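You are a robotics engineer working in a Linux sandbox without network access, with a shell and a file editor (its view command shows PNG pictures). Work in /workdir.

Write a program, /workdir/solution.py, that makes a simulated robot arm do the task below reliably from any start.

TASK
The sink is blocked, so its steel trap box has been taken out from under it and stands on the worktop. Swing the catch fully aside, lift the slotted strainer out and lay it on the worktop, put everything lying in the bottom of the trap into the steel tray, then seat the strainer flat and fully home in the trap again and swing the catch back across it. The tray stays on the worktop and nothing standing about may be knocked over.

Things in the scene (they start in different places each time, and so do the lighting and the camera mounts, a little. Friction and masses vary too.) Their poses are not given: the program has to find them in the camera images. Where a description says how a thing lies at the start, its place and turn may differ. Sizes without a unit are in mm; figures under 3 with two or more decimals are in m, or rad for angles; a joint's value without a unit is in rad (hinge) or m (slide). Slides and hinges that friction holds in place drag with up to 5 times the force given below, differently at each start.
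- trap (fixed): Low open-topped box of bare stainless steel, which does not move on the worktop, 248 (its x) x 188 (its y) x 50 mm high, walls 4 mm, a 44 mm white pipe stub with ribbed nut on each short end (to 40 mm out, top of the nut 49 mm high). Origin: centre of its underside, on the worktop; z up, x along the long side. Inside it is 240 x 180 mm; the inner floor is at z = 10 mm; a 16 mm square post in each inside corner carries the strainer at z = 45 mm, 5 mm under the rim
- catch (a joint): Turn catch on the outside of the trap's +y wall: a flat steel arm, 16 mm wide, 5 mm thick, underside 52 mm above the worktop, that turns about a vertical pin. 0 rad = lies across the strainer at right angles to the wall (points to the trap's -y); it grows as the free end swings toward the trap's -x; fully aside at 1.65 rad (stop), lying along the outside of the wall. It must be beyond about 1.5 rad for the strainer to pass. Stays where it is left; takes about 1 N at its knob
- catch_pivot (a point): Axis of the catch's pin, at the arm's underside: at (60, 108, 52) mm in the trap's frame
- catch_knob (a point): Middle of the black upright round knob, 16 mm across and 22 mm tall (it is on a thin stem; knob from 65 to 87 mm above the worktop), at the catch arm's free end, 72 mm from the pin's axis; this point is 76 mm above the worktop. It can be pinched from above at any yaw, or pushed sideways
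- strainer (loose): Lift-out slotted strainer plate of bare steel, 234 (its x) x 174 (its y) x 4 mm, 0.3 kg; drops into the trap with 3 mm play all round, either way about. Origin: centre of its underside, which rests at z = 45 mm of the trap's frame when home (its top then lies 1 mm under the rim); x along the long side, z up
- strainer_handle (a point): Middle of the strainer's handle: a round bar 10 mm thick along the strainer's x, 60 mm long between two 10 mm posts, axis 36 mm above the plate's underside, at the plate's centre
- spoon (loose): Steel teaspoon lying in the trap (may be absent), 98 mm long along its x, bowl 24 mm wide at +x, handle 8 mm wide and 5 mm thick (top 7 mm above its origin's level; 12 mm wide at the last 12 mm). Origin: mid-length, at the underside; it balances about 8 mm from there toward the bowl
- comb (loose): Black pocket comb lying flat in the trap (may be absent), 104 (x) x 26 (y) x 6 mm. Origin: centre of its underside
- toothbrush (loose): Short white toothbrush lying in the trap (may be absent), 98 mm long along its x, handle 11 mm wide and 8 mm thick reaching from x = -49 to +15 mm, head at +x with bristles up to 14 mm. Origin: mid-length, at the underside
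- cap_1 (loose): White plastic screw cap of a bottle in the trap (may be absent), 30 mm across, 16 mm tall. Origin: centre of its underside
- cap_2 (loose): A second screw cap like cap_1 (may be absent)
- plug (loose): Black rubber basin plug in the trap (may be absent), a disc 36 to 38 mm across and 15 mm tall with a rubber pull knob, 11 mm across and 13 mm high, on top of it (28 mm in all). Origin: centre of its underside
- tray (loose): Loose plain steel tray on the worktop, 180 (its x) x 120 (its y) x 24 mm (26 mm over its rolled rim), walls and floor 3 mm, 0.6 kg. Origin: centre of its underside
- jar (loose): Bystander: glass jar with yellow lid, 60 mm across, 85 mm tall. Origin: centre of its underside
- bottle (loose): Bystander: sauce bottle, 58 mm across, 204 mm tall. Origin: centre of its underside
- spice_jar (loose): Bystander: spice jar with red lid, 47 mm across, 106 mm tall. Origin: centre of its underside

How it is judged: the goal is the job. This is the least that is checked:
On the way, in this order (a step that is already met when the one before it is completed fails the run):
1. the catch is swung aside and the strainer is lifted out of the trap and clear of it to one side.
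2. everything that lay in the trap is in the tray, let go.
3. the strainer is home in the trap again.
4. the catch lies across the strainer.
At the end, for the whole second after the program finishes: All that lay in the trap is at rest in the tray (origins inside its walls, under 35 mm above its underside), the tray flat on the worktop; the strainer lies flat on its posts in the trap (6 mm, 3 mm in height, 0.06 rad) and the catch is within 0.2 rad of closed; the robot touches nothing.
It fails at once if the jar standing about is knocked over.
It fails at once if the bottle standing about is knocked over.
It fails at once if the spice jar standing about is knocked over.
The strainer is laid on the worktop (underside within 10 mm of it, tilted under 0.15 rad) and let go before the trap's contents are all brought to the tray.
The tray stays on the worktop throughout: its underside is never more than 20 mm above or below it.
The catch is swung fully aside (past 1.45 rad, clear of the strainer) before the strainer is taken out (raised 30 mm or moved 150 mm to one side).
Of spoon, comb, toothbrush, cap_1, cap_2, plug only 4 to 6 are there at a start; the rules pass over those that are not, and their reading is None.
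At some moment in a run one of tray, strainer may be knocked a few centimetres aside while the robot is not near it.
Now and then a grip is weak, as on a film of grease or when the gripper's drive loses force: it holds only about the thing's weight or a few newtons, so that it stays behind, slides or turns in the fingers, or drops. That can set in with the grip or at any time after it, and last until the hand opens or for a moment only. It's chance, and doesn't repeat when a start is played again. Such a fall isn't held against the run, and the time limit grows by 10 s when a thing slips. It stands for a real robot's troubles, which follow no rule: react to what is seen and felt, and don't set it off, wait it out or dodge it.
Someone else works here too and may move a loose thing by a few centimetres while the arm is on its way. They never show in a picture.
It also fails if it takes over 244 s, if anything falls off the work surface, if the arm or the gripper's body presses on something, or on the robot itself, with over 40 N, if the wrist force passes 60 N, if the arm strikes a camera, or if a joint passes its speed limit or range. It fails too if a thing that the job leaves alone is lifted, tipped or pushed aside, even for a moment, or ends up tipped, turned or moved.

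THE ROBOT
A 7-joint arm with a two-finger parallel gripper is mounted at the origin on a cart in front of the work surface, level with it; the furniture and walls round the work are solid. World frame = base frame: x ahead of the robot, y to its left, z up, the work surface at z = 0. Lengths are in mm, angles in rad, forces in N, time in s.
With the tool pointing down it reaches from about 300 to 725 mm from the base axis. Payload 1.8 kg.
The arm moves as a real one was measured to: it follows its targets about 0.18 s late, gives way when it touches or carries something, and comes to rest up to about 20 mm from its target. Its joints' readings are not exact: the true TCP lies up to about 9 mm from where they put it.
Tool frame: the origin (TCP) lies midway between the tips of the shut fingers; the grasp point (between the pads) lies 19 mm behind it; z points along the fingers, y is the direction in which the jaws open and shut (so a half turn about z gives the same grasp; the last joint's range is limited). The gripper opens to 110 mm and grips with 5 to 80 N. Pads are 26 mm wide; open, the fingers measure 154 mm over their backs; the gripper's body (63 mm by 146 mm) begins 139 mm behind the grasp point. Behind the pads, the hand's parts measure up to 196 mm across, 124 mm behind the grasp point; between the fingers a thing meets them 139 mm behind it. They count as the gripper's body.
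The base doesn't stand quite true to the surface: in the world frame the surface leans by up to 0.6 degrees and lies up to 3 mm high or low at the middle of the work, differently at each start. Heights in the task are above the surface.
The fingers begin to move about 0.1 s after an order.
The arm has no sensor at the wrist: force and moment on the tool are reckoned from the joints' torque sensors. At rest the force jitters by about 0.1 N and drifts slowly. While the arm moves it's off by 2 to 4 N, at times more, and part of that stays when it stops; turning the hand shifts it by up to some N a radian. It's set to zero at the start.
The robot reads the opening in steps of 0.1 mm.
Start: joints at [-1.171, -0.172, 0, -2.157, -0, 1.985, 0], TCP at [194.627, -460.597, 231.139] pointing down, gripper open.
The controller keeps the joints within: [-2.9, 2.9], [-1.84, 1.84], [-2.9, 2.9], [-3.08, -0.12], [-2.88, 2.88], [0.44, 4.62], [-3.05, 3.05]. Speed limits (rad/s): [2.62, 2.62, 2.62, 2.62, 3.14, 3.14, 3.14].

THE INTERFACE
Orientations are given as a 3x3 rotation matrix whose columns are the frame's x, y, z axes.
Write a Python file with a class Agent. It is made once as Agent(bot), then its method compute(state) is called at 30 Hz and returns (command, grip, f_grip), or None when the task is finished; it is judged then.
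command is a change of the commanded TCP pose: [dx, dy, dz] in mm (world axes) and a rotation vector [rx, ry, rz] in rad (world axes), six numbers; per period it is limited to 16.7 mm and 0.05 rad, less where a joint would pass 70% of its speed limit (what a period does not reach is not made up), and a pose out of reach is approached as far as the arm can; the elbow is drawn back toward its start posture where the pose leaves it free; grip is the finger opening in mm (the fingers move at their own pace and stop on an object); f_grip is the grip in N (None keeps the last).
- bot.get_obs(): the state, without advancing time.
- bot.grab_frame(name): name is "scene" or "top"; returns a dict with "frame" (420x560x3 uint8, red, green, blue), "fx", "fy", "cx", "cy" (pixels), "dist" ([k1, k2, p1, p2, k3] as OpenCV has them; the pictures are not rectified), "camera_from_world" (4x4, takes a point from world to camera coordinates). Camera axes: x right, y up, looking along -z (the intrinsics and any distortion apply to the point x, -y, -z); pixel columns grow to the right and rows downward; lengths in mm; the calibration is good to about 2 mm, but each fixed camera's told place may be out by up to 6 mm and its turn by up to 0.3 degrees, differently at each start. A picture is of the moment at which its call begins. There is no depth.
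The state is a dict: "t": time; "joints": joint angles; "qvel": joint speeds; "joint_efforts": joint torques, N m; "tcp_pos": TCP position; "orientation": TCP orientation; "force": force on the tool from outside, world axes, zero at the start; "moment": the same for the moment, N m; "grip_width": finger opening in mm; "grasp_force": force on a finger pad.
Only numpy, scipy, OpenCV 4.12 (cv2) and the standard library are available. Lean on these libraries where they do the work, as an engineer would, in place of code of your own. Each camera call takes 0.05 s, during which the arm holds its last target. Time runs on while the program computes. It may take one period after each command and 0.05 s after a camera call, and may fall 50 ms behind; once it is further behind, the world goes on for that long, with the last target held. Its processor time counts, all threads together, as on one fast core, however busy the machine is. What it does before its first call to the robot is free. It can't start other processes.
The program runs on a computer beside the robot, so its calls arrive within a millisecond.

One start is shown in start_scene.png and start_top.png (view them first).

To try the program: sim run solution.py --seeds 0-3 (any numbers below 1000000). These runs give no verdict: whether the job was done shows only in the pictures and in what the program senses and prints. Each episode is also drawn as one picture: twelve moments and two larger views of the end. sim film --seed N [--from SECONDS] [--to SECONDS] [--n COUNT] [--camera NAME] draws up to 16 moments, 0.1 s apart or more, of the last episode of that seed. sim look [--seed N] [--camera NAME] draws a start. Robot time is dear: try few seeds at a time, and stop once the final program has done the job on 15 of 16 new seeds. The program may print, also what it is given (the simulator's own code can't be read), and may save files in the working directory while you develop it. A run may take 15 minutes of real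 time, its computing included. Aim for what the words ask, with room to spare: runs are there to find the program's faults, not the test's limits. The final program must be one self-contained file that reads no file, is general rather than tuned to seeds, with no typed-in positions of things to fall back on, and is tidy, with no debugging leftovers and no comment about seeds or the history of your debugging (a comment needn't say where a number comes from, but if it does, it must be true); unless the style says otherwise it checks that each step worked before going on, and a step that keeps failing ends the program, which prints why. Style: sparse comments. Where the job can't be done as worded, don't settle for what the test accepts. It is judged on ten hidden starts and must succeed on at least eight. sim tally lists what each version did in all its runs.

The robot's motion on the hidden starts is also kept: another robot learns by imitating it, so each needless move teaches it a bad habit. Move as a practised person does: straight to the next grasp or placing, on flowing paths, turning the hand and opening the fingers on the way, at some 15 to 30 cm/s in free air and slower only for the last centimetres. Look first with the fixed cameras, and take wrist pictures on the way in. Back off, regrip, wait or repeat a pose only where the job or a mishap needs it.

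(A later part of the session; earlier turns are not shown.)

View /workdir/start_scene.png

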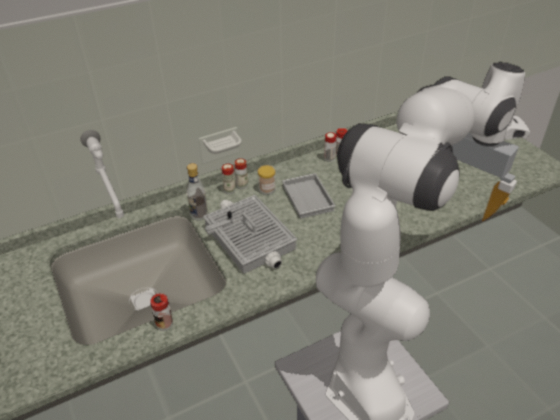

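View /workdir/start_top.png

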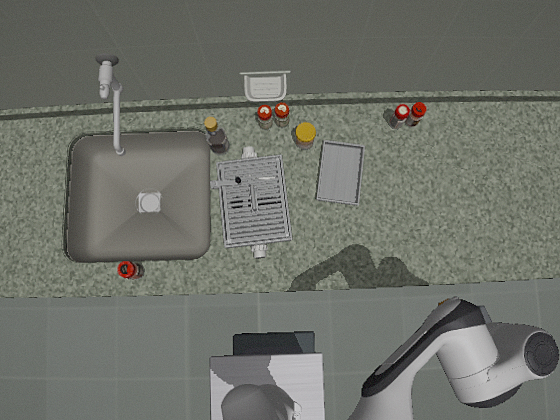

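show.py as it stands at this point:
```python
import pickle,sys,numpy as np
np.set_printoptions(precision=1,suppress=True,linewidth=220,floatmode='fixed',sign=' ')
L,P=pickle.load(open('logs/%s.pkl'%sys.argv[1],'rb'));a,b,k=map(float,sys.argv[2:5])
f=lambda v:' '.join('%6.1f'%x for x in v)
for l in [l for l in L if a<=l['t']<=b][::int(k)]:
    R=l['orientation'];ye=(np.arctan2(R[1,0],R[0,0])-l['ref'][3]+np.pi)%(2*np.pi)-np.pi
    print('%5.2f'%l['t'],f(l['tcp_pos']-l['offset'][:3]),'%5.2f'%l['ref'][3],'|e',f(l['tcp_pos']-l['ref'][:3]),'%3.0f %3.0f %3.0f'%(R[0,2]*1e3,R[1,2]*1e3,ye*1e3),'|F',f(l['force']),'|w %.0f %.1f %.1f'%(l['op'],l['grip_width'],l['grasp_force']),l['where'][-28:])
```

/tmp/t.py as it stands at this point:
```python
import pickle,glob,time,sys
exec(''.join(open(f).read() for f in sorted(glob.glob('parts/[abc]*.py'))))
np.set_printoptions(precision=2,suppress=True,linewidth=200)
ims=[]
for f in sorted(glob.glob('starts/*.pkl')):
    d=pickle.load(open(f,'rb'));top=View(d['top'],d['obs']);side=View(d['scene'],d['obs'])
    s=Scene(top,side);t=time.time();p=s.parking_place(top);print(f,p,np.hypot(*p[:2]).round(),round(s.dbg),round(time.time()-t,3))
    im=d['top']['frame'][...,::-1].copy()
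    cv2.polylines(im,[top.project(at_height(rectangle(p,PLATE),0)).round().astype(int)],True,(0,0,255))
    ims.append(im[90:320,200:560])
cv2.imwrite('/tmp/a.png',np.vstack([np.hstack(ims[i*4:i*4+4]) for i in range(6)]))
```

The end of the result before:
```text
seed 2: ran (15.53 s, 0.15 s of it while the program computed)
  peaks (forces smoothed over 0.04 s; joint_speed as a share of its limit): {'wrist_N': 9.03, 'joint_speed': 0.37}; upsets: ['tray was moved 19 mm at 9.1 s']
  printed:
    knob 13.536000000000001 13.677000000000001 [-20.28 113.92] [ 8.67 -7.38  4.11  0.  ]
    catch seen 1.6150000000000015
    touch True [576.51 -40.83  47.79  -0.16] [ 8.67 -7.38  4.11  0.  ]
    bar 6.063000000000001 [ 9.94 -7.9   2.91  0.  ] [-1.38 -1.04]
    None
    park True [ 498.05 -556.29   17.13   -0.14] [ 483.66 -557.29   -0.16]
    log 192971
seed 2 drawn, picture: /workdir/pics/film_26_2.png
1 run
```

```bash
cd /workdir; python3 show.py 192971 0 16 2; cat > pics.py <<'E'
import pickle,sys,numpy as np,cv2
L,P=pickle.load(open('logs/%s.pkl'%sys.argv[1],'rb'))
a,b=float(sys.argv[2]),float(sys.argv[3]);ims=[]
for n,d,o in P:
  if a<=o['t']<=b and (len(sys.argv)<5 or n==sys.argv[4]):
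    im=d['frame'][...,::-1];im=cv2.resize(im[110:320,200:520],None,fx=2,fy=2,interpolation=cv2.INTER_CUBIC) if n=='top' else cv2.resize(im[140:280,170:383],(640,420),interpolation=cv2.INTER_CUBIC)
    cv2.putText(im,'%.1f'%o['t'],(5,20),0,.7,(0,255,255),2);ims.append(im)
ims=ims[:12]
while len(ims)%3:ims.append(ims[0]*0)
cv2.imwrite('/tmp/a.png',np.vstack([np.hstack(ims[i:i+3]) for i in range(0,len(ims),3)]))
E
python3 pics.py 192971 1 20
```

View /tmp/a.png

```text
 0.25  193.9 -458.9  229.5 -1.17 |e   -0.0   -0.0    0.0  -1   3  -0 |F    0.0   -0.3   -0.1 |w 44 110.5 0.0 swing_catch/until
 0.32  193.9 -458.9  229.5 -1.17 |e    0.0    0.0    0.0  -1   3   0 |F    0.0   -0.2   -0.1 |w 44 110.5 0.0 swing_catch/until
 0.38  193.9 -458.9  229.4 -1.17 |e   -0.0    0.0   -0.0  -1   3  -0 |F   -0.0   -0.2   -0.0 |w 44 105.8 0.0 swing_catch/until
 0.45  193.9 -458.8  229.3 -1.17 |e   -0.1    0.1   -0.2  -1   3  -0 |F    0.1    0.1    0.3 |w 44 84.6 0.0 swing_catch/until
 0.52  194.0 -458.4  229.0 -1.17 |e   -0.9   -0.5   -0.5  -2   4  -2 |F   -0.8   -0.8    0.4 |w 44 58.8 0.0 swing_catch/until
 0.58  195.5 -457.1  228.3 -1.16 |e   -2.2   -1.9   -1.2  -3   5  -4 |F   -0.8   -1.1    0.3 |w 44 47.7 0.0 swing_catch/until
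 0.65  199.7 -453.9  227.4 -1.15 |e   -3.2   -4.0   -2.1  -5   7  -5 |F   -2.1   -1.4   -0.2 |w 44 44.8 0.0 swing_catch/until
 0.72  207.3 -447.8  226.5 -1.13 |e   -3.6   -5.9   -2.9  -7   8  -4 |F   -1.5   -3.1    0.4 |w 44 44.3 0.0 swing_catch/until
 0.78  218.8 -438.3  226.3 -1.11 |e   -2.5   -6.8   -3.2  -9   8  -1 |F   -2.9   -3.0   -0.7 |w 44 44.0 0.0 swing_catch/until
 0.85  233.9 -425.3  226.8 -1.08 |e    0.3   -6.1   -2.6  -9   7   2 |F   -1.2   -0.8   -0.4 |w 44 44.0 0.0 swing_catch/until
 0.92  250.2 -410.0  228.2 -1.05 |e    3.5   -3.9   -1.3  -7   5   5 |F   -0.0   -1.4   -0.2 |w 44 44.0 0.0 swing_catch/until
 0.98  265.4 -393.8  229.9 -1.02 |e    5.6   -0.9    0.5  -5   2   9 |F    1.5   -0.8    0.3 |w 44 44.0 0.0 swing_catch/until
 1.05  278.2 -378.0  231.5 -0.99 |e    5.1    1.7    2.0  -4  -2  10 |F    1.4    0.1    0.3 |w 44 44.0 0.0 swing_catch/until
 1.12  288.5 -363.4  232.4 -0.96 |e    2.2    3.0    2.9  -4  -4  10 |F    0.8   -0.6    0.7 |w 44 44.0 0.0 swing_catch/until
 1.18  297.5 -350.3  232.4 -0.93 |e   -2.0    3.0    2.9  -4  -5   7 |F   -1.1   -0.1    0.2 |w 44 44.0 0.0 swing_catch/until
 1.25  307.0 -338.5  231.6 -0.90 |e   -5.6    1.5    2.2  -3  -6   4 |F   -0.3    0.1    0.1 |w 44 44.0 0.0 swing_catch/until
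 1.32  318.8 -327.3  230.5 -0.87 |e   -7.1   -0.5    1.0  -2  -6   1 |F   -0.9   -1.7   -0.4 |w 44 44.0 0.0 swing_catch/until
 1.38  332.4 -315.2  229.6 -0.84 |e   -6.6   -1.6    0.1   1  -7  -1 |F    0.0   -0.1   -0.9 |w 44 44.0 0.0 swing_catch/until
 1.45  347.2 -301.3  228.8 -0.81 |e   -5.0   -0.9   -0.7   2  -9  -2 |F    0.1   -1.3   -0.1 |w 44 44.0 0.0 swing_catch/until
 1.52  361.8 -285.7  227.9 -0.78 |e   -3.6    1.5   -1.6   3 -11  -1 |F    1.1    0.3    0.8 |w 44 44.0 0.0 swing_catch/until
 1.58  375.7 -269.9  227.5 -0.75 |e   -2.9    4.1   -2.0   2 -12   1 |F   -0.1    0.1   -0.5 |w 44 44.0 0.0 swing_catch/until
 1.65  389.2 -255.6  227.9 -0.72 |e   -2.6    5.2   -1.6   2 -14   2 |F    0.1    1.2   -0.2 |w 44 44.0 0.0 swing_catch/until
 1.72  402.3 -243.5  229.0 -0.69 |e   -2.7    4.0   -0.4   4 -16   3 |F    0.3    1.2   -1.0 |w 44 44.0 0.0 swing_catch/until
 1.78  415.3 -233.1  230.4 -0.66 |e   -2.9    1.3    0.9   7 -16   2 |F   -0.6    1.1   -0.6 |w 44 44.0 0.0 swing_catch/until
 1.85  428.5 -223.0  231.2 -0.63 |e   -2.9   -1.9    1.7  10 -15   0 |F   -0.7    0.2   -0.1 |w 44 44.0 0.0 swing_catch/until
 1.92  442.1 -212.0  231.2 -0.60 |e   -2.5   -4.0    1.7  13 -11  -2 |F   -0.2    0.4    0.9 |w 44 44.0 0.0 swing_catch/until
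 1.98  456.3 -198.9  230.2 -0.57 |e   -1.5   -4.2    0.7  14  -6  -4 |F    0.2   -0.3    0.1 |w 44 44.0 0.0 swing_catch/until
 2.05  471.0 -183.5  228.7 -0.54 |e    0.1   -2.0   -0.8  15   1  -4 |F   -0.4   -1.4   -0.2 |w 44 44.0 0.0 swing_catch/until
 2.12  486.1 -166.5  227.3 -0.51 |e    2.0    1.8   -2.2  16   8  -4 |F   -0.1    0.5   -0.2 |w 44 44.0 0.0 swing_catch/until
 2.18  500.6 -150.0  226.6 -0.48 |e    3.3    5.1   -2.9  16  12  -3 |F   -0.0    1.8   -0.1 |w 44 44.0 0.0 swing_catch/until
 2.25  513.5 -135.6  226.8 -0.45 |e    2.9    6.3   -2.6  14  12  -1 |F   -0.9    1.6    0.1 |w 44 44.0 0.0 swing_catch/until
 2.32  525.0 -123.8  227.2 -0.42 |e    1.3    4.9   -1.1  11   9   1 |F    0.3    1.3    0.9 |w 44 44.0 0.0 swing_catch/until
 2.38  536.4 -113.8  226.5 -0.39 |e   -0.5    1.8    1.7  10   4   1 |F    0.0    0.5    1.5 |w 44 44.0 0.0 swing_catch/until
 2.45  547.2 -104.0  223.1 -0.36 |e   -2.9   -1.7    4.8   7   1  -0 |F   -0.1    1.1    1.3 |w 44 44.0 0.0 swing_catch/until
 2.52  557.4  -93.1  215.8 -0.33 |e   -5.9   -4.1    7.4  -1   0  -2 |F   -0.6    1.3    1.2 |w 44 44.0 0.0 swing_catch/until
 2.58  569.6  -80.8  204.2 -0.30 |e   -6.9   -4.9    8.4  -6  -1  -3 |F   -1.3    0.3    1.4 |w 44 44.0 0.0 swing_catch/until
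 2.65  584.2  -66.8  188.8 -0.27 |e   -5.4   -4.1    7.4  -7  -1  -3 |F   -0.8    1.3    1.5 |w 44 44.0 0.0 swing_catch/until
 2.72  599.9  -51.3  170.8 -0.24 |e   -2.6   -1.5    4.0  -6   0  -1 |F    1.0    1.1    1.6 |w 44 44.0 0.0 swing_catch/until
 2.83  614.4  -18.0  132.6 -0.20 |e    1.6    5.9   -4.3  -8  10   7 |F    0.5    3.0   -1.8 |w 44 44.0 0.0 swing_catch/until
 2.90  622.1   -7.4  114.9 -0.18 |e    1.9    9.1   -7.3 -12  17   9 |F    1.2    4.5   -1.2 |w 44 44.0 0.0 swing_catch/until
 2.97  626.9   -3.2   99.9 -0.17 |e    2.1    8.7   -7.7 -14  19  11 |F    1.3    2.9   -0.8 |w 44 44.0 0.0 swing_catch/until
 3.03  629.7   -5.0   87.7 -0.17 |e    2.0    5.1   -5.9 -14  17   8 |F    0.4    2.4   -1.6 |w 44 44.0 0.0 swing_catch/until
 3.10  631.9  -11.1   79.1 -0.16 |e    1.2    0.4   -3.1 -14  12   3 |F    0.4    2.3   -1.4 |w 44 44.0 0.0 swing_catch/until
 3.17  634.4  -18.1   74.0 -0.16 |e    0.3   -3.9   -0.0 -11   8  -4 |F   -0.2    1.2   -0.7 |w 44 44.0 0.0 swing_catch/until
 3.23  636.7  -22.2   70.7 -0.16 |e    0.8   -6.5    2.3  -7   5  -9 |F    0.2   -0.4    0.2 |w 44 44.0 0.0 swing_catch/until
 3.30  638.3  -22.3   68.3 -0.16 |e    2.1   -6.2    3.1  -4   3  -8 |F    0.1   -0.2    0.8 |w 0 44.0 0.0 swing_catch/close
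 3.37  639.5  -19.1   66.3 -0.16 |e    3.2   -3.1    2.3  -2   1  -3 |F    0.8    1.1    0.0 |w 0 44.0 0.0 swing_catch/close
 3.43  640.1  -14.8   64.8 -0.16 |e    3.8    1.3    0.8  -2  -1   4 |F   -0.3    1.0   -0.3 |w 0 39.2 0.0 swing_catch/close
 3.50  640.3  -12.0   63.6 -0.16 |e    4.0    4.1   -0.4  -2  -4  10 |F   -0.7  -12.7    4.1 |w 0 19.2 10.9 swing_catch/close
 3.57  640.0  -15.9   63.2 -0.16 |e    3.7    0.1   -0.8  -3 -11   8 |F   -1.4    3.1    3.6 |w 0 13.5 10.0 swing_catch/close
 3.68  639.7  -15.7   63.3 -0.16 |e    3.6    0.1   -0.8  -3  -8   2 |F   -0.5    2.5    2.9 |w 0 13.5 10.0 swing_catch
 3.75  639.7  -15.7   63.3 -0.16 |e    3.6    0.1   -0.8  -3  -6  -1 |F   -1.2    2.9    3.4 |w 0 13.5 10.0 swing_catch
 3.82  639.7  -15.7   63.3 -0.16 |e    3.6    0.0   -0.8  -3  -6  -3 |F   -1.2    2.9    3.3 |w 0 13.5 10.0 swing_catch
 3.88  639.7  -15.7   63.4 -0.16 |e    4.0   -0.0   -0.7  -3  -6  -5 |F   -0.9    2.5    2.6 |w 0 13.5 10.0 swing_catch
 3.95  639.7  -15.7   63.4 -0.16 |e    5.3   -0.3   -0.7  -2  -5  -7 |F   -0.2    2.0    2.9 |w 0 13.5 10.0 swing_catch
 4.02  639.5  -15.6   63.4 -0.16 |e    8.1   -1.0   -0.6   1  -6  -8 |F    1.8    0.6    1.5 |w 0 13.5 10.0 swing_catch
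 4.08  639.3  -15.4   63.5 -0.16 |e   12.6   -2.6   -0.5   9  -6  -9 |F    4.8   -0.7    1.2 |w 0 13.5 10.0 swing_catch
 4.15  637.7  -14.7   63.6 -0.16 |e   16.8   -4.7   -0.4  19  -7  -9 |F    4.5   -2.7    0.3 |w 0 13.5 10.0 swing_catch
 4.22  632.6  -13.0   63.7 -0.16 |e   18.0   -6.7   -0.3  22  -8  -9 |F    5.7   -2.4   -0.0 |w 0 13.5 10.0 swing_catch
 4.28  624.5   -9.6   63.8 -0.16 |e   15.8   -7.8   -0.2  21  -8  -7 |F    6.1   -2.8   -0.4 |w 0 13.7 10.0 swing_catch
 4.35  614.7   -4.2   63.7 -0.16 |e   11.3   -7.4   -0.3  14  -8  -2 |F    4.8   -3.2   -0.8 |w 0 13.7 10.0 swing_catch
 4.42  604.7    3.1   63.6 -0.16 |e    6.2   -5.5   -0.4   7  -6   4 |F    3.2   -3.4   -0.9 |w 0 13.7 10.0 swing_catch
 4.48  595.8   11.7   63.6 -0.16 |e    1.6   -2.8   -0.4   2  -4  11 |F    3.8   -2.9   -2.5 |w 0 13.7 10.0 swing_catch
 4.55  589.1   20.4   63.7 -0.16 |e   -1.4   -0.5   -0.3   0  -3  15 |F    3.7   -2.7   -1.6 |w 0 13.7 10.0 swing_catch
 4.62  584.7   28.0   63.7 -0.16 |e   -2.9    0.4   -0.3  -1  -4  15 |F    3.7   -2.7   -1.9 |w 0 13.7 10.0 swing_catch
 4.68  581.9   33.9   63.7 -0.16 |e   -3.3   -0.6   -0.3  -2  -6  12 |F    2.3   -4.2   -0.6 |w 0 13.7 10.0 swing_catch
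 4.75  580.4   38.7   63.7 -0.16 |e   -3.4   -3.0   -0.3  -3  -7   9 |F    1.0   -3.5   -0.7 |w 0 13.7 10.0 swing_catch
 4.82  579.2   43.0   63.7 -0.16 |e   -3.7   -6.0   -0.3  -3  -8   6 |F    0.7   -4.4    1.2 |w 0 13.7 10.0 swing_catch
 4.88  578.2   47.9   63.7 -0.16 |e   -4.6   -8.2   -0.3  -4  -8   3 |F    0.3   -5.8    2.1 |w 0 13.7 10.0 swing_catch
 4.95  577.2   53.8   63.6 -0.16 |e   -6.0   -8.2   -0.4  -4  -8   1 |F   -1.6   -5.3    1.3 |w 0 13.7 10.0 swing_catch
 5.02  576.5   60.5   63.7 -0.16 |e   -7.4   -5.8   -0.3  -5  -6   1 |F   -1.1   -3.2    0.9 |w 0 13.7 10.0 swing_catch
 5.08  576.1   66.7   63.7 -0.16 |e   -8.2   -1.9   -0.3  -4  -5   2 |F    2.8   -3.9   -0.9 |w 0 13.7 10.0 swing_catch
 5.15  576.4   71.0   63.8 -0.16 |e   -8.2    1.5   -0.2  -2  -5   3 |F    2.1   -4.2   -0.6 |w 0 13.7 10.0 swing_catch
 5.22  576.5   72.6   63.8 -0.16 |e   -8.0    3.0   -0.2  -1  -4   4 |F    0.9   -4.0    0.9 |w 44 13.7 10.0 swing_catch/release/until
 5.28  576.5   72.5   63.8 -0.16 |e   -8.0    2.9   -0.2  -2  -2  -1 |F    0.8   -2.3    1.0 |w 44 13.7 10.0 swing_catch/release/until
 5.35  576.4   72.8   63.7 -0.16 |e   -8.1    3.3   -0.3  -2   2  -7 |F   -2.0    0.1    0.5 |w 46 18.5 0.0 until
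 5.42  576.1   75.2   63.7 -0.16 |e   -8.5    5.7   -0.3  -3   8 -11 |F   -0.7    1.4    1.1 |w 46 36.0 0.0 until
 5.48  575.8   77.4   63.6 -0.16 |e   -8.8    7.9   -0.4  -4  10 -11 |F   -0.2    1.2    0.1 |w 46 43.6 0.0 until
 5.55  576.4   78.5   64.1 -0.16 |e   -8.2    9.0   -1.2  -2   9  -9 |F   -1.0    1.2   -0.7 |w 46 45.4 0.0 until
 5.62  578.9   78.2   66.9 -0.16 |e   -5.7    8.6   -3.9   2   8  -9 |F   -0.7    1.8   -1.7 |w 46 45.8 0.0 until
 5.68  581.7   75.8   73.5 -0.16 |e   -2.8    6.3   -7.4   4   5 -12 |F   -0.4    1.5   -2.3 |w 46 46.0 0.0 until
 5.75  584.2   71.7   83.9 -0.16 |e   -0.3    2.9   -8.7   4   2 -14 |F   -0.6    2.4   -1.8 |w 46 46.0 0.0 until
 5.82  585.9   65.8   95.7 -0.16 |e    1.6    0.9   -5.8   5  -0 -14 |F    0.5    2.3    0.3 |w 46 46.0 0.0 until
 5.88  586.3   57.5  105.9 -0.16 |e    2.5    1.2    0.5   8  -2 -11 |F    0.6    3.1    0.6 |w 46 46.0 0.0 until
 5.95  585.7   46.1  113.3 -0.16 |e    2.7    3.4    7.3   9  -3  -7 |F    0.7    3.5    0.0 |w 46 46.0 0.0 until
 6.02  584.9   31.1  117.2 -0.16 |e    3.0    5.6   11.2   9  -3  -4 |F   -0.1    3.2    0.5 |w 46 46.0 0.0 until
 6.08  583.5   12.6  117.0 -0.16 |e    2.7    5.7   11.0   7  -3  -3 |F    1.0    4.0    1.3 |w 46 46.0 0.0 until
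 6.15  579.4   -7.8  113.2 -0.16 |e   -0.3    3.2    7.2  -1  -3  -4 |F    0.9    2.4    0.3 |w 46 46.0 0.0 until
 6.22  573.8  -27.4  108.2 -0.16 |e   -5.0   -1.3    2.2 -12  -2  -6 |F    1.0    0.0    0.4 |w 46 46.0 0.0 until
 6.28  570.1  -42.4  103.0 -0.16 |e   -8.2   -6.1   -1.3 -17  -1  -8 |F   -0.9   -1.5   -0.2 |w 46 46.0 0.0 until
 6.35  569.9  -50.3   97.3 -0.16 |e   -8.0   -8.7   -1.0 -14  -1 -10 |F   -1.4   -2.0    0.7 |w 46 46.0 0.0 until
 6.42  572.6  -50.7   89.9 -0.16 |e   -5.2   -7.7    2.4  -8  -1  -9 |F   -0.9    0.7    0.7 |w 46 46.0 0.0 until
 6.53  577.6  -42.3   73.9 -0.16 |e   -0.2    0.9    6.0  -2   1   5 |F    1.7    1.4    0.9 |w 46 46.0 0.0 touch_down
 6.60  578.3  -37.3   65.5 -0.16 |e    0.5    5.8    3.2  -4   3  13 |F   -0.8    1.9   -0.8 |w 46 46.0 0.0 touch_down
 6.67  577.9  -34.9   59.4 -0.16 |e    0.1    8.2   -1.6  -7   4  16 |F    0.4    2.6   -1.2 |w 46 46.0 0.0 touch_down
 6.73  577.1  -36.2   55.7 -0.16 |e   -0.7    7.0   -5.2  -9   4  14 |F    1.1    2.5   -1.2 |w 46 46.0 0.0 touch_down
 6.80  576.5  -39.8   54.3 -0.16 |e   -1.3    3.3   -6.1  -9   3   8 |F    0.3    1.8   -0.9 |w 46 46.0 0.0 touch_down
 6.87  576.7  -44.2   54.4 -0.16 |e   -1.1   -1.0   -4.8  -7   2   1 |F   -0.0    2.3    0.4 |w 46 46.0 0.0 touch_down
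 6.93  577.3  -47.4   54.8 -0.16 |e   -0.6   -4.3   -2.7  -5   1  -4 |F   -0.5    1.4   -0.2 |w 46 46.0 0.0 touch_down
 7.00  577.8  -48.3   55.1 -0.16 |e    0.0   -5.2   -0.5  -3   0  -5 |F   -0.4    1.0    0.7 |w 46 46.0 0.0 touch_down
 7.07  578.4  -47.4   55.2 -0.16 |e    0.6   -4.2    1.4  -1   0  -3 |F   -0.8    0.7   -0.2 |w 46 46.0 0.0 touch_down
 7.13  578.7  -45.5   54.8 -0.16 |e    0.9   -2.4    2.9  -0   0  -0 |F    0.2    1.7    0.7 |w 46 46.0 0.0 touch_down
 7.20  578.6  -43.3   53.7 -0.16 |e    0.8   -0.2    3.7   1   0   3 |F   -1.8    2.0    0.6 |w 46 46.0 0.0 touch_down
 7.27  577.8  -41.6   51.7 -0.16 |e   -0.1    1.6    3.5   2   0   6 |F   -0.9    1.9    1.0 |w 46 46.0 0.0 touch_down
 7.33  576.6  -40.9   49.0 -0.16 |e   -1.2    2.3    2.7   2   1   7 |F   -0.2    2.6   -0.7 |w 46 46.0 0.0 touch_down
 7.40  575.6  -40.3   49.0 -0.16 |e   -1.0    2.3   -0.0   4   1   6 |F   -3.9    3.5   11.3 |w 46 46.0 5.6 until
 7.47  575.7  -40.4   49.3 -0.16 |e   -0.8    2.2    0.3   4   1   6 |F   -1.1    3.0    6.0 |w 46 46.0 3.3 until
 7.53  575.8  -40.5   49.5 -0.16 |e   -0.7    2.1    0.5   5   2   4 |F   -0.9    2.4    3.8 |w 46 46.0 1.7 until
 7.60  575.9  -40.6   49.5 -0.16 |e   -0.8    2.1    0.4   5   2   3 |F   -1.1    2.8    3.9 |w 46 46.0 1.8 until
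 7.67  576.0  -40.7   49.6 -0.16 |e   -1.0    2.1    0.1   5   3   3 |F   -1.1    2.9    2.6 |w 46 46.0 1.5 until
 7.73  576.1  -41.0   49.7 -0.16 |e   -1.4    2.0   -0.4   5   3   2 |F   -0.5    2.7    1.4 |w 0 46.0 1.0 close
 7.80  576.1  -41.4   49.8 -0.16 |e   -1.6    1.7   -0.7   6   2   1 |F   -0.5    3.1    0.6 |w 0 46.0 0.7 close
 7.87  576.2  -42.2   49.9 -0.16 |e   -1.6    1.0   -0.6   6   2   0 |F   -0.2    1.6    0.4 |w 0 41.2 0.4 close
 7.93  576.2  -43.5   49.9 -0.16 |e   -1.6   -0.3   -0.6   6   1  -2 |F   -0.1    0.8    0.3 |w 0 20.0 0.1 close
 8.00  576.2  -43.9   50.0 -0.16 |e   -1.6   -0.8   -0.5   6   2  -3 |F    0.3    1.9    0.1 |w 0 6.1 50.0 close
 8.12  576.3  -43.9   50.0 -0.16 |e   -1.5   -0.8   -0.5   6   2  -3 |F    0.1    1.2    0.9 |w 0 6.1 50.0 touch_down/until
 8.18  576.3  -43.9   50.0 -0.16 |e   -1.6   -0.8   -0.5   6   2  -3 |F    0.3    1.1    0.8 |w 0 4.7 27.9 touch_down/until
 8.25  576.4  -43.9   50.0 -0.16 |e   -1.5   -0.8   -0.5   6   2  -3 |F   -0.5    1.1    0.9 |w 0 5.9 18.6 touch_down/until
 8.32  576.4  -43.9   50.1 -0.16 |e   -1.5   -0.7   -0.7   5   2  -3 |F    0.4    0.8   -1.7 |w 0 6.1 18.1 touch_down/until
 8.38  576.3  -43.7   50.8 -0.16 |e   -1.6   -0.6   -2.7   3   2  -3 |F    0.4    1.5   -2.9 |w 0 6.1 18.1 touch_down/until
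 8.45  576.2  -43.8   53.6 -0.16 |e   -1.5    0.1   -7.5  -3   2  -3 |F    1.0    1.9   -5.6 |w 0 3.9 45.0 touch_down/until
 8.52  577.0  -44.8   59.7 -0.16 |e   -0.2    1.6  -13.6  -9   2  -4 |F   -0.8    2.5   -6.3 |w 0 3.0 50.0 touch_down/until
 8.58  578.4  -48.5   70.7 -0.16 |e    2.2    3.3  -17.1 -13   1  -7 |F    0.1    3.4   -7.4 |w 0 2.8 50.0 touch_down/until
 8.65  579.7  -56.0   86.1 -0.16 |e    5.1    4.6  -15.7 -12  -2  -7 |F    1.4    3.6   -4.4 |w 0 2.8 50.0 touch_down/until
 8.72  579.9  -68.2  103.6 -0.16 |e    7.5    4.4   -9.0  -6  -6  -5 |F    1.7    3.3   -3.4 |w 0 2.8 50.0 touch_down/until
 8.78  577.7  -84.9  119.2 -0.16 |e    8.0    2.4    0.8   2  -9  -4 |F    1.7    2.8   -2.1 |w 0 2.8 50.0 touch_down/until
 8.85  573.1 -104.5  130.7 -0.16 |e    6.3   -1.2   10.7   8  -9  -4 |F   -0.1    2.7    0.2 |w 0 2.8 50.0 touch_down/until
 8.92  567.2 -125.0  136.3 -0.16 |e    3.4   -5.3   16.3  10  -9  -5 |F    0.4    1.2   -0.4 |w 0 2.8 50.0 touch_down/until
 8.98  560.3 -143.9  135.2 -0.16 |e   -0.5   -7.8   15.2   7  -7  -7 |F    1.2   -0.3    0.1 |w 0 2.8 50.0 touch_down/until
 9.05  551.5 -159.3  129.5 -0.16 |e   -6.3   -6.8    9.5  -4  -3  -7 |F    0.2    0.1   -1.5 |w 0 2.8 50.0 touch_down/until
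 9.12  544.1 -171.4  121.9 -0.16 |e  -10.7   -2.5    1.9 -16   1  -7 |F   -1.0    0.6   -2.7 |w 0 2.8 50.0 touch_down/until
 9.18  540.2 -182.0  114.7 -0.16 |e  -11.6    3.3   -5.3 -21   4  -4 |F   -1.0    1.7   -4.6 |w 0 2.8 50.0 touch_down/until
 9.25  539.0 -192.9  109.9 -0.16 |e   -9.7    8.8  -10.1 -22   6  -2 |F    0.0    3.4   -5.9 |w 0 2.8 50.0 touch_down/until
 9.32  540.1 -206.5  109.4 -0.16 |e   -5.7   11.6  -10.6 -18   7   1 |F   -1.1    3.8   -5.0 |w 0 2.8 50.0 touch_down/until
 9.38  543.2 -224.7  113.0 -0.16 |e    0.4    9.8   -7.0  -6   3   2 |F   -0.9    3.6   -5.5 |w 0 2.8 50.0 touch_down/until
 9.45  545.1 -246.5  119.1 -0.16 |e    5.3    4.4   -0.9   7  -2   2 |F    1.1    1.9   -2.4 |w 0 2.8 50.0 touch_down/until
 9.52  543.0 -269.6  125.0 -0.16 |e    6.2   -2.3    5.0  15  -6   0 |F    1.6    0.7   -2.4 |w 0 2.8 50.0 touch_down/until
 9.58  536.8 -291.3  128.4 -0.16 |e    3.0   -7.6    8.4  16  -8  -2 |F    1.8    1.5   -2.4 |w 0 2.8 50.0 touch_down/until
 9.65  528.4 -309.4  128.4 -0.16 |e   -2.4   -9.3    8.4  13  -8  -5 |F    0.4   -0.6   -0.9 |w 0 2.8 50.0 touch_down/until
 9.72  520.7 -323.1  125.1 -0.16 |e   -7.0   -6.7    5.1   7  -6  -6 |F   -0.4    0.2   -1.6 |w 0 2.8 50.0 touch_down/until
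 9.78  516.0 -333.6  120.3 -0.16 |e   -8.8   -0.8    0.3   1  -2  -5 |F   -1.8    1.8   -3.1 |w 0 2.8 50.0 touch_down/until
 9.85  514.9 -343.2  116.0 -0.16 |e   -6.9    6.0   -4.0  -4   2  -3 |F   -1.0    2.3   -5.0 |w 0 2.8 50.0 touch_down/until
 9.92  516.5 -354.6  113.9 -0.16 |e   -2.3   11.0   -6.1  -6   5  -0 |F   -0.9    3.3   -5.0 |w 0 2.8 50.0 touch_down/until
 9.98  518.8 -369.8  114.4 -0.16 |e    3.0   12.3   -5.6  -6   6   2 |F    1.3    3.7   -4.6 |w 0 2.8 50.0 touch_down/until
10.05  519.5 -389.1  117.0 -0.16 |e    6.7    9.3   -3.0  -3   5   3 |F    2.3    3.4   -4.0 |w 0 2.8 50.0 touch_down/until
10.12  516.8 -411.5  120.5 -0.16 |e    7.0    3.3    0.5   0   2   3 |F    2.7    1.9   -4.1 |w 0 2.8 50.0 touch_down/until
10.18  510.4 -434.7  123.2 -0.16 |e    3.6   -3.4    3.2   3  -1   1 |F    0.3    0.0   -2.8 |w 0 2.8 50.0 touch_down/until
10.25  501.8 -455.8  124.1 -0.16 |e   -2.0   -8.2    4.1   3  -3  -2 |F   -0.7   -0.4   -2.6 |w 0 2.8 50.0 touch_down/until
10.32  493.5 -473.1  123.2 -0.16 |e   -7.3   -9.1    3.2   1  -2  -5 |F   -1.1   -0.0   -3.0 |w 0 2.8 50.0 touch_down/until
10.38  487.9 -486.4  120.5 -0.16 |e   -9.9   -6.0    1.5  -2  -0  -7 |F   -2.0    1.4   -1.9 |w 0 2.8 50.0 touch_down/until
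10.45  486.3 -497.1  116.0 -0.16 |e   -8.5   -0.3    1.1  -4   2  -6 |F   -2.0    1.9   -2.2 |w 0 2.8 50.0 touch_down/until
10.52  488.3 -507.3  109.1 -0.16 |e   -3.5    5.6    2.3  -6   2  -4 |F   -1.1    2.7   -0.5 |w 0 2.8 50.0 touch_down/until
10.58  492.0 -518.5   99.1 -0.16 |e    2.8    9.1    4.3  -5   2  -1 |F    1.1    2.4   -1.2 |w 0 2.8 50.0 touch_down/until
10.65  494.3 -530.5   85.6 -0.16 |e    7.4    9.2    5.2  -5   1   2 |F    2.4    2.6   -1.2 |w 0 2.8 50.0 touch_down/until
10.72  492.5 -541.8   69.1 -0.16 |e    7.2    6.7    3.3  -9   5   4 |F    2.0    2.0   -2.6 |w 0 2.8 50.0 touch_down
10.78  487.1 -552.0   50.5 -0.16 |e    2.8    1.9   -0.7 -13   9   3 |F    0.4    0.8   -4.5 |w 0 2.8 50.0 touch_down
10.85  480.7 -560.8   32.0 -0.16 |e   -3.1   -4.2   -5.9 -15  11   1 |F   -1.1   -0.3   -5.2 |w 0 2.8 50.0 touch_down
10.92  475.8 -566.6   16.9 -0.16 |e   -7.8   -9.3  -10.9 -15  11  -2 |F   -1.7   -0.7   -6.3 |w 0 2.8 50.0 touch_down
10.98  475.0 -568.5    7.9 -0.16 |e   -8.7  -11.2  -13.3 -12  11  -4 |F   -2.1   -0.7   -5.1 |w 0 2.8 50.0 touch_down
11.05  478.9 -566.4    5.9 -0.16 |e   -4.7   -9.1  -11.7  -8  12   1 |F   -1.7    1.6   -5.0 |w 0 2.8 50.0 touch_down
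11.12  486.6 -562.2    9.1 -0.16 |e    2.9   -4.9   -6.4   1  12   9 |F   -1.6    1.6   -4.2 |w 0 2.8 50.0 touch_down
11.18  494.8 -557.9   14.5 -0.16 |e   11.1   -0.6    0.8   9  10  19 |F    0.3    1.4   -3.2 |w 0 2.8 50.0 touch_down
11.35  499.8 -554.5   20.3 -0.16 |e   16.2    2.8    3.2  18   3  25 |F    0.9    2.1   -3.0 |w 46 2.8 50.0 release/until
11.42  495.9 -555.2   18.0 -0.16 |e   12.2    2.1    0.8  17   4  20 |F    1.1    2.3   -2.7 |w 46 2.8 50.0 until
11.48  490.5 -556.9   16.0 -0.16 |e    6.9    0.4   -1.1  13   7  14 |F    0.8    1.1   -1.5 |w 46 17.2 0.0 until
11.55  486.2 -560.3   16.9 -0.16 |e    2.6   -3.0   -0.3  13   6   7 |F   -1.1    1.5   -0.8 |w 46 37.5 0.0 until
11.62  484.0 -563.6   20.1 -0.16 |e    0.3   -6.4    2.7  15   3   2 |F   -1.0    1.7   -1.0 |w 46 43.9 0.0 until
11.68  484.1 -565.8   25.3 -0.16 |e    0.5   -8.5    4.9  18  -2   2 |F   -0.0    0.4   -1.3 |w 46 45.5 0.0 until
11.75  485.5 -565.1   33.0 -0.16 |e    1.8   -7.8    4.4  19  -5   4 |F    0.5    0.6   -0.8 |w 46 45.8 0.0 until
11.82  487.1 -561.7   43.2 -0.16 |e    3.4   -4.7    1.8  16  -5   5 |F   -0.7    0.6   -1.5 |w 46 46.0 0.0 until
11.88  489.1 -556.7   55.5 -0.16 |e    5.1   -1.4   -0.4  13  -4   6 |F    0.3    0.3   -1.1 |w 46 46.0 0.0 until
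11.95  491.3 -550.7   68.1 -0.16 |e    6.5   -0.0   -0.5  11  -3   5 |F    1.0    1.3    1.1 |w 46 46.0 0.0 until
12.02  493.4 -543.9   78.8 -0.16 |e    7.1   -1.4    2.1  11  -5   4 |F    0.6    0.4    0.8 |w 46 46.0 0.0 until
12.13  493.8 -524.1   87.8 -0.16 |e    3.2   -4.6    7.8   5   2   1 |F   -0.1    0.2    1.2 |w 46 46.0 0.0 until
12.20  493.7 -508.8   87.9 -0.16 |e    0.0   -6.4    7.9  -1   8  -1 |F   -0.1    0.5   -0.3 |w 46 46.0 0.0 until
12.27  495.5 -493.0   86.0 -0.16 |e   -1.6   -8.9    6.0  -5  12  -1 |F   -0.4   -1.3    0.9 |w 46 46.0 0.0 until
12.33  500.0 -475.1   82.3 -0.16 |e   -0.4   -9.2    2.3  -5  10  -2 |F    0.2   -0.0    0.8 |w 46 46.0 0.0 until
12.40  506.5 -453.0   77.8 -0.16 |e    2.7   -5.5   -2.2  -5   7  -3 |F    0.0    0.5   -0.3 |w 46 46.0 0.0 until
12.47  513.2 -427.9   74.4 -0.16 |e    6.0    1.2   -5.6  -6   6  -1 |F    0.7    1.0   -1.9 |w 46 46.0 0.0 until
12.53  518.3 -402.4   73.5 -0.16 |e    7.8    8.3   -6.5  -8   7   3 |F    0.7    2.3   -0.6 |w 46 46.0 0.0 until
12.60  520.9 -379.7   75.6 -0.16 |e    7.1   12.7   -4.4 -10   8   6 |F    1.0    2.8   -1.3 |w 46 46.0 0.0 until
12.67  521.1 -361.7   79.9 -0.16 |e    3.9   12.2   -0.1 -10   7   8 |F    0.6    2.7   -0.2 |w 46 46.0 0.0 until
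12.73  519.8 -348.5   84.8 -0.16 |e   -0.8    7.1    4.8  -7   6   6 |F    1.3    2.6    0.1 |w 46 46.0 0.0 until
12.80  518.4 -337.7   88.2 -0.16 |e   -5.6   -0.4    8.2  -4   4   2 |F   -1.0    0.1    0.5 |w 46 46.0 0.0 until
12.87  518.7 -325.8   88.7 -0.16 |e   -8.6   -6.9    8.7  -1   2  -3 |F   -1.2   -0.2    1.0 |w 46 46.0 0.0 until
12.93  521.9 -309.8   86.0 -0.16 |e   -8.8   -9.2    6.0  -0   0  -6 |F   -1.2   -1.1    1.1 |w 46 46.0 0.0 until
13.00  527.9 -288.4   81.1 -0.16 |e   -6.2   -6.2    1.1  -2   0  -7 |F   -1.0   -1.4   -0.7 |w 46 46.0 0.0 until
13.07  535.7 -262.8   75.8 -0.16 |e   -1.7    1.0   -4.2  -4   2  -4 |F    0.3    0.9   -0.4 |w 46 46.0 0.0 until
13.13  543.3 -236.1   72.0 -0.16 |e    2.6    9.4   -8.0  -7   4   1 |F    0.9    2.6   -1.4 |w 46 46.0 0.0 until
13.20  549.0 -212.2   71.3 -0.16 |e    4.9   14.9   -8.7  -9   5   5 |F    0.6    3.7   -2.3 |w 46 46.0 0.0 until
13.27  552.2 -193.9   73.8 -0.16 |e    4.7   14.8   -6.2  -9   5   8 |F    1.0    3.9   -1.2 |w 46 46.0 0.0 until
13.33  553.4 -181.6   78.7 -0.16 |e    2.6    8.8   -1.3  -5   3   8 |F    0.9    1.5   -1.1 |w 46 46.0 0.0 until
13.40  553.3 -172.4   83.9 -0.16 |e   -1.0   -0.4    3.9  -1   0   4 |F   -0.1    0.4    0.3 |w 46 46.0 0.0 until
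13.47  552.8 -162.5   87.8 -0.16 |e   -4.8   -8.9    7.8   2  -2  -2 |F   -0.9   -0.3    0.4 |w 46 46.0 0.0 until
13.53  553.6 -148.2   88.8 -0.16 |e   -7.4  -12.9    8.8   1  -4  -6 |F   -1.6   -1.1    1.6 |w 46 46.0 0.0 until
13.60  556.9 -127.6   87.0 -0.16 |e   -7.4  -10.7    7.0   0  -5  -8 |F    0.1   -0.4    0.2 |w 46 46.0 0.0 until
13.67  561.7 -101.8   83.7 -0.16 |e   -6.0   -3.1    3.7  -1  -5  -6 |F    0.4   -0.3   -0.0 |w 46 46.0 0.0 until
13.73  566.8  -74.6   79.9 -0.16 |e   -4.0    7.0    0.9  -1  -4  -1 |F    0.7    2.3    0.3 |w 46 46.0 0.0 until
13.80  570.5  -51.4   75.6 -0.16 |e   -2.9   15.5   -0.6  -0  -3   5 |F    0.7    4.4   -0.3 |w 46 46.0 0.0 until
13.87  572.3  -37.3   71.4 -0.16 |e   -3.2   18.6   -1.0  -1  -1  10 |F    0.3    6.1   -1.0 |w 46 46.0 0.0 until
13.93  572.2  -33.8   68.7 -0.16 |e   -4.7   14.7   -1.6  -3  -0  11 |F    0.9    4.1   -1.5 |w 46 46.0 0.0 until
14.00  571.6  -38.2   68.0 -0.16 |e   -6.0    6.4   -2.0  -4  -2   4 |F   -1.2    2.4   -1.1 |w 46 46.0 0.0 until
14.07  572.1  -45.8   68.8 -0.16 |e   -5.8   -2.5   -1.2  -3  -4  -8 |F   -0.1    1.9   -0.5 |w 46 46.0 0.0 until
14.23  576.4  -53.9   72.2 -0.16 |e   -1.4  -10.8    2.2   6  -7 -20 |F    0.4    0.9   -0.8 |w 46 46.0 0.0
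```

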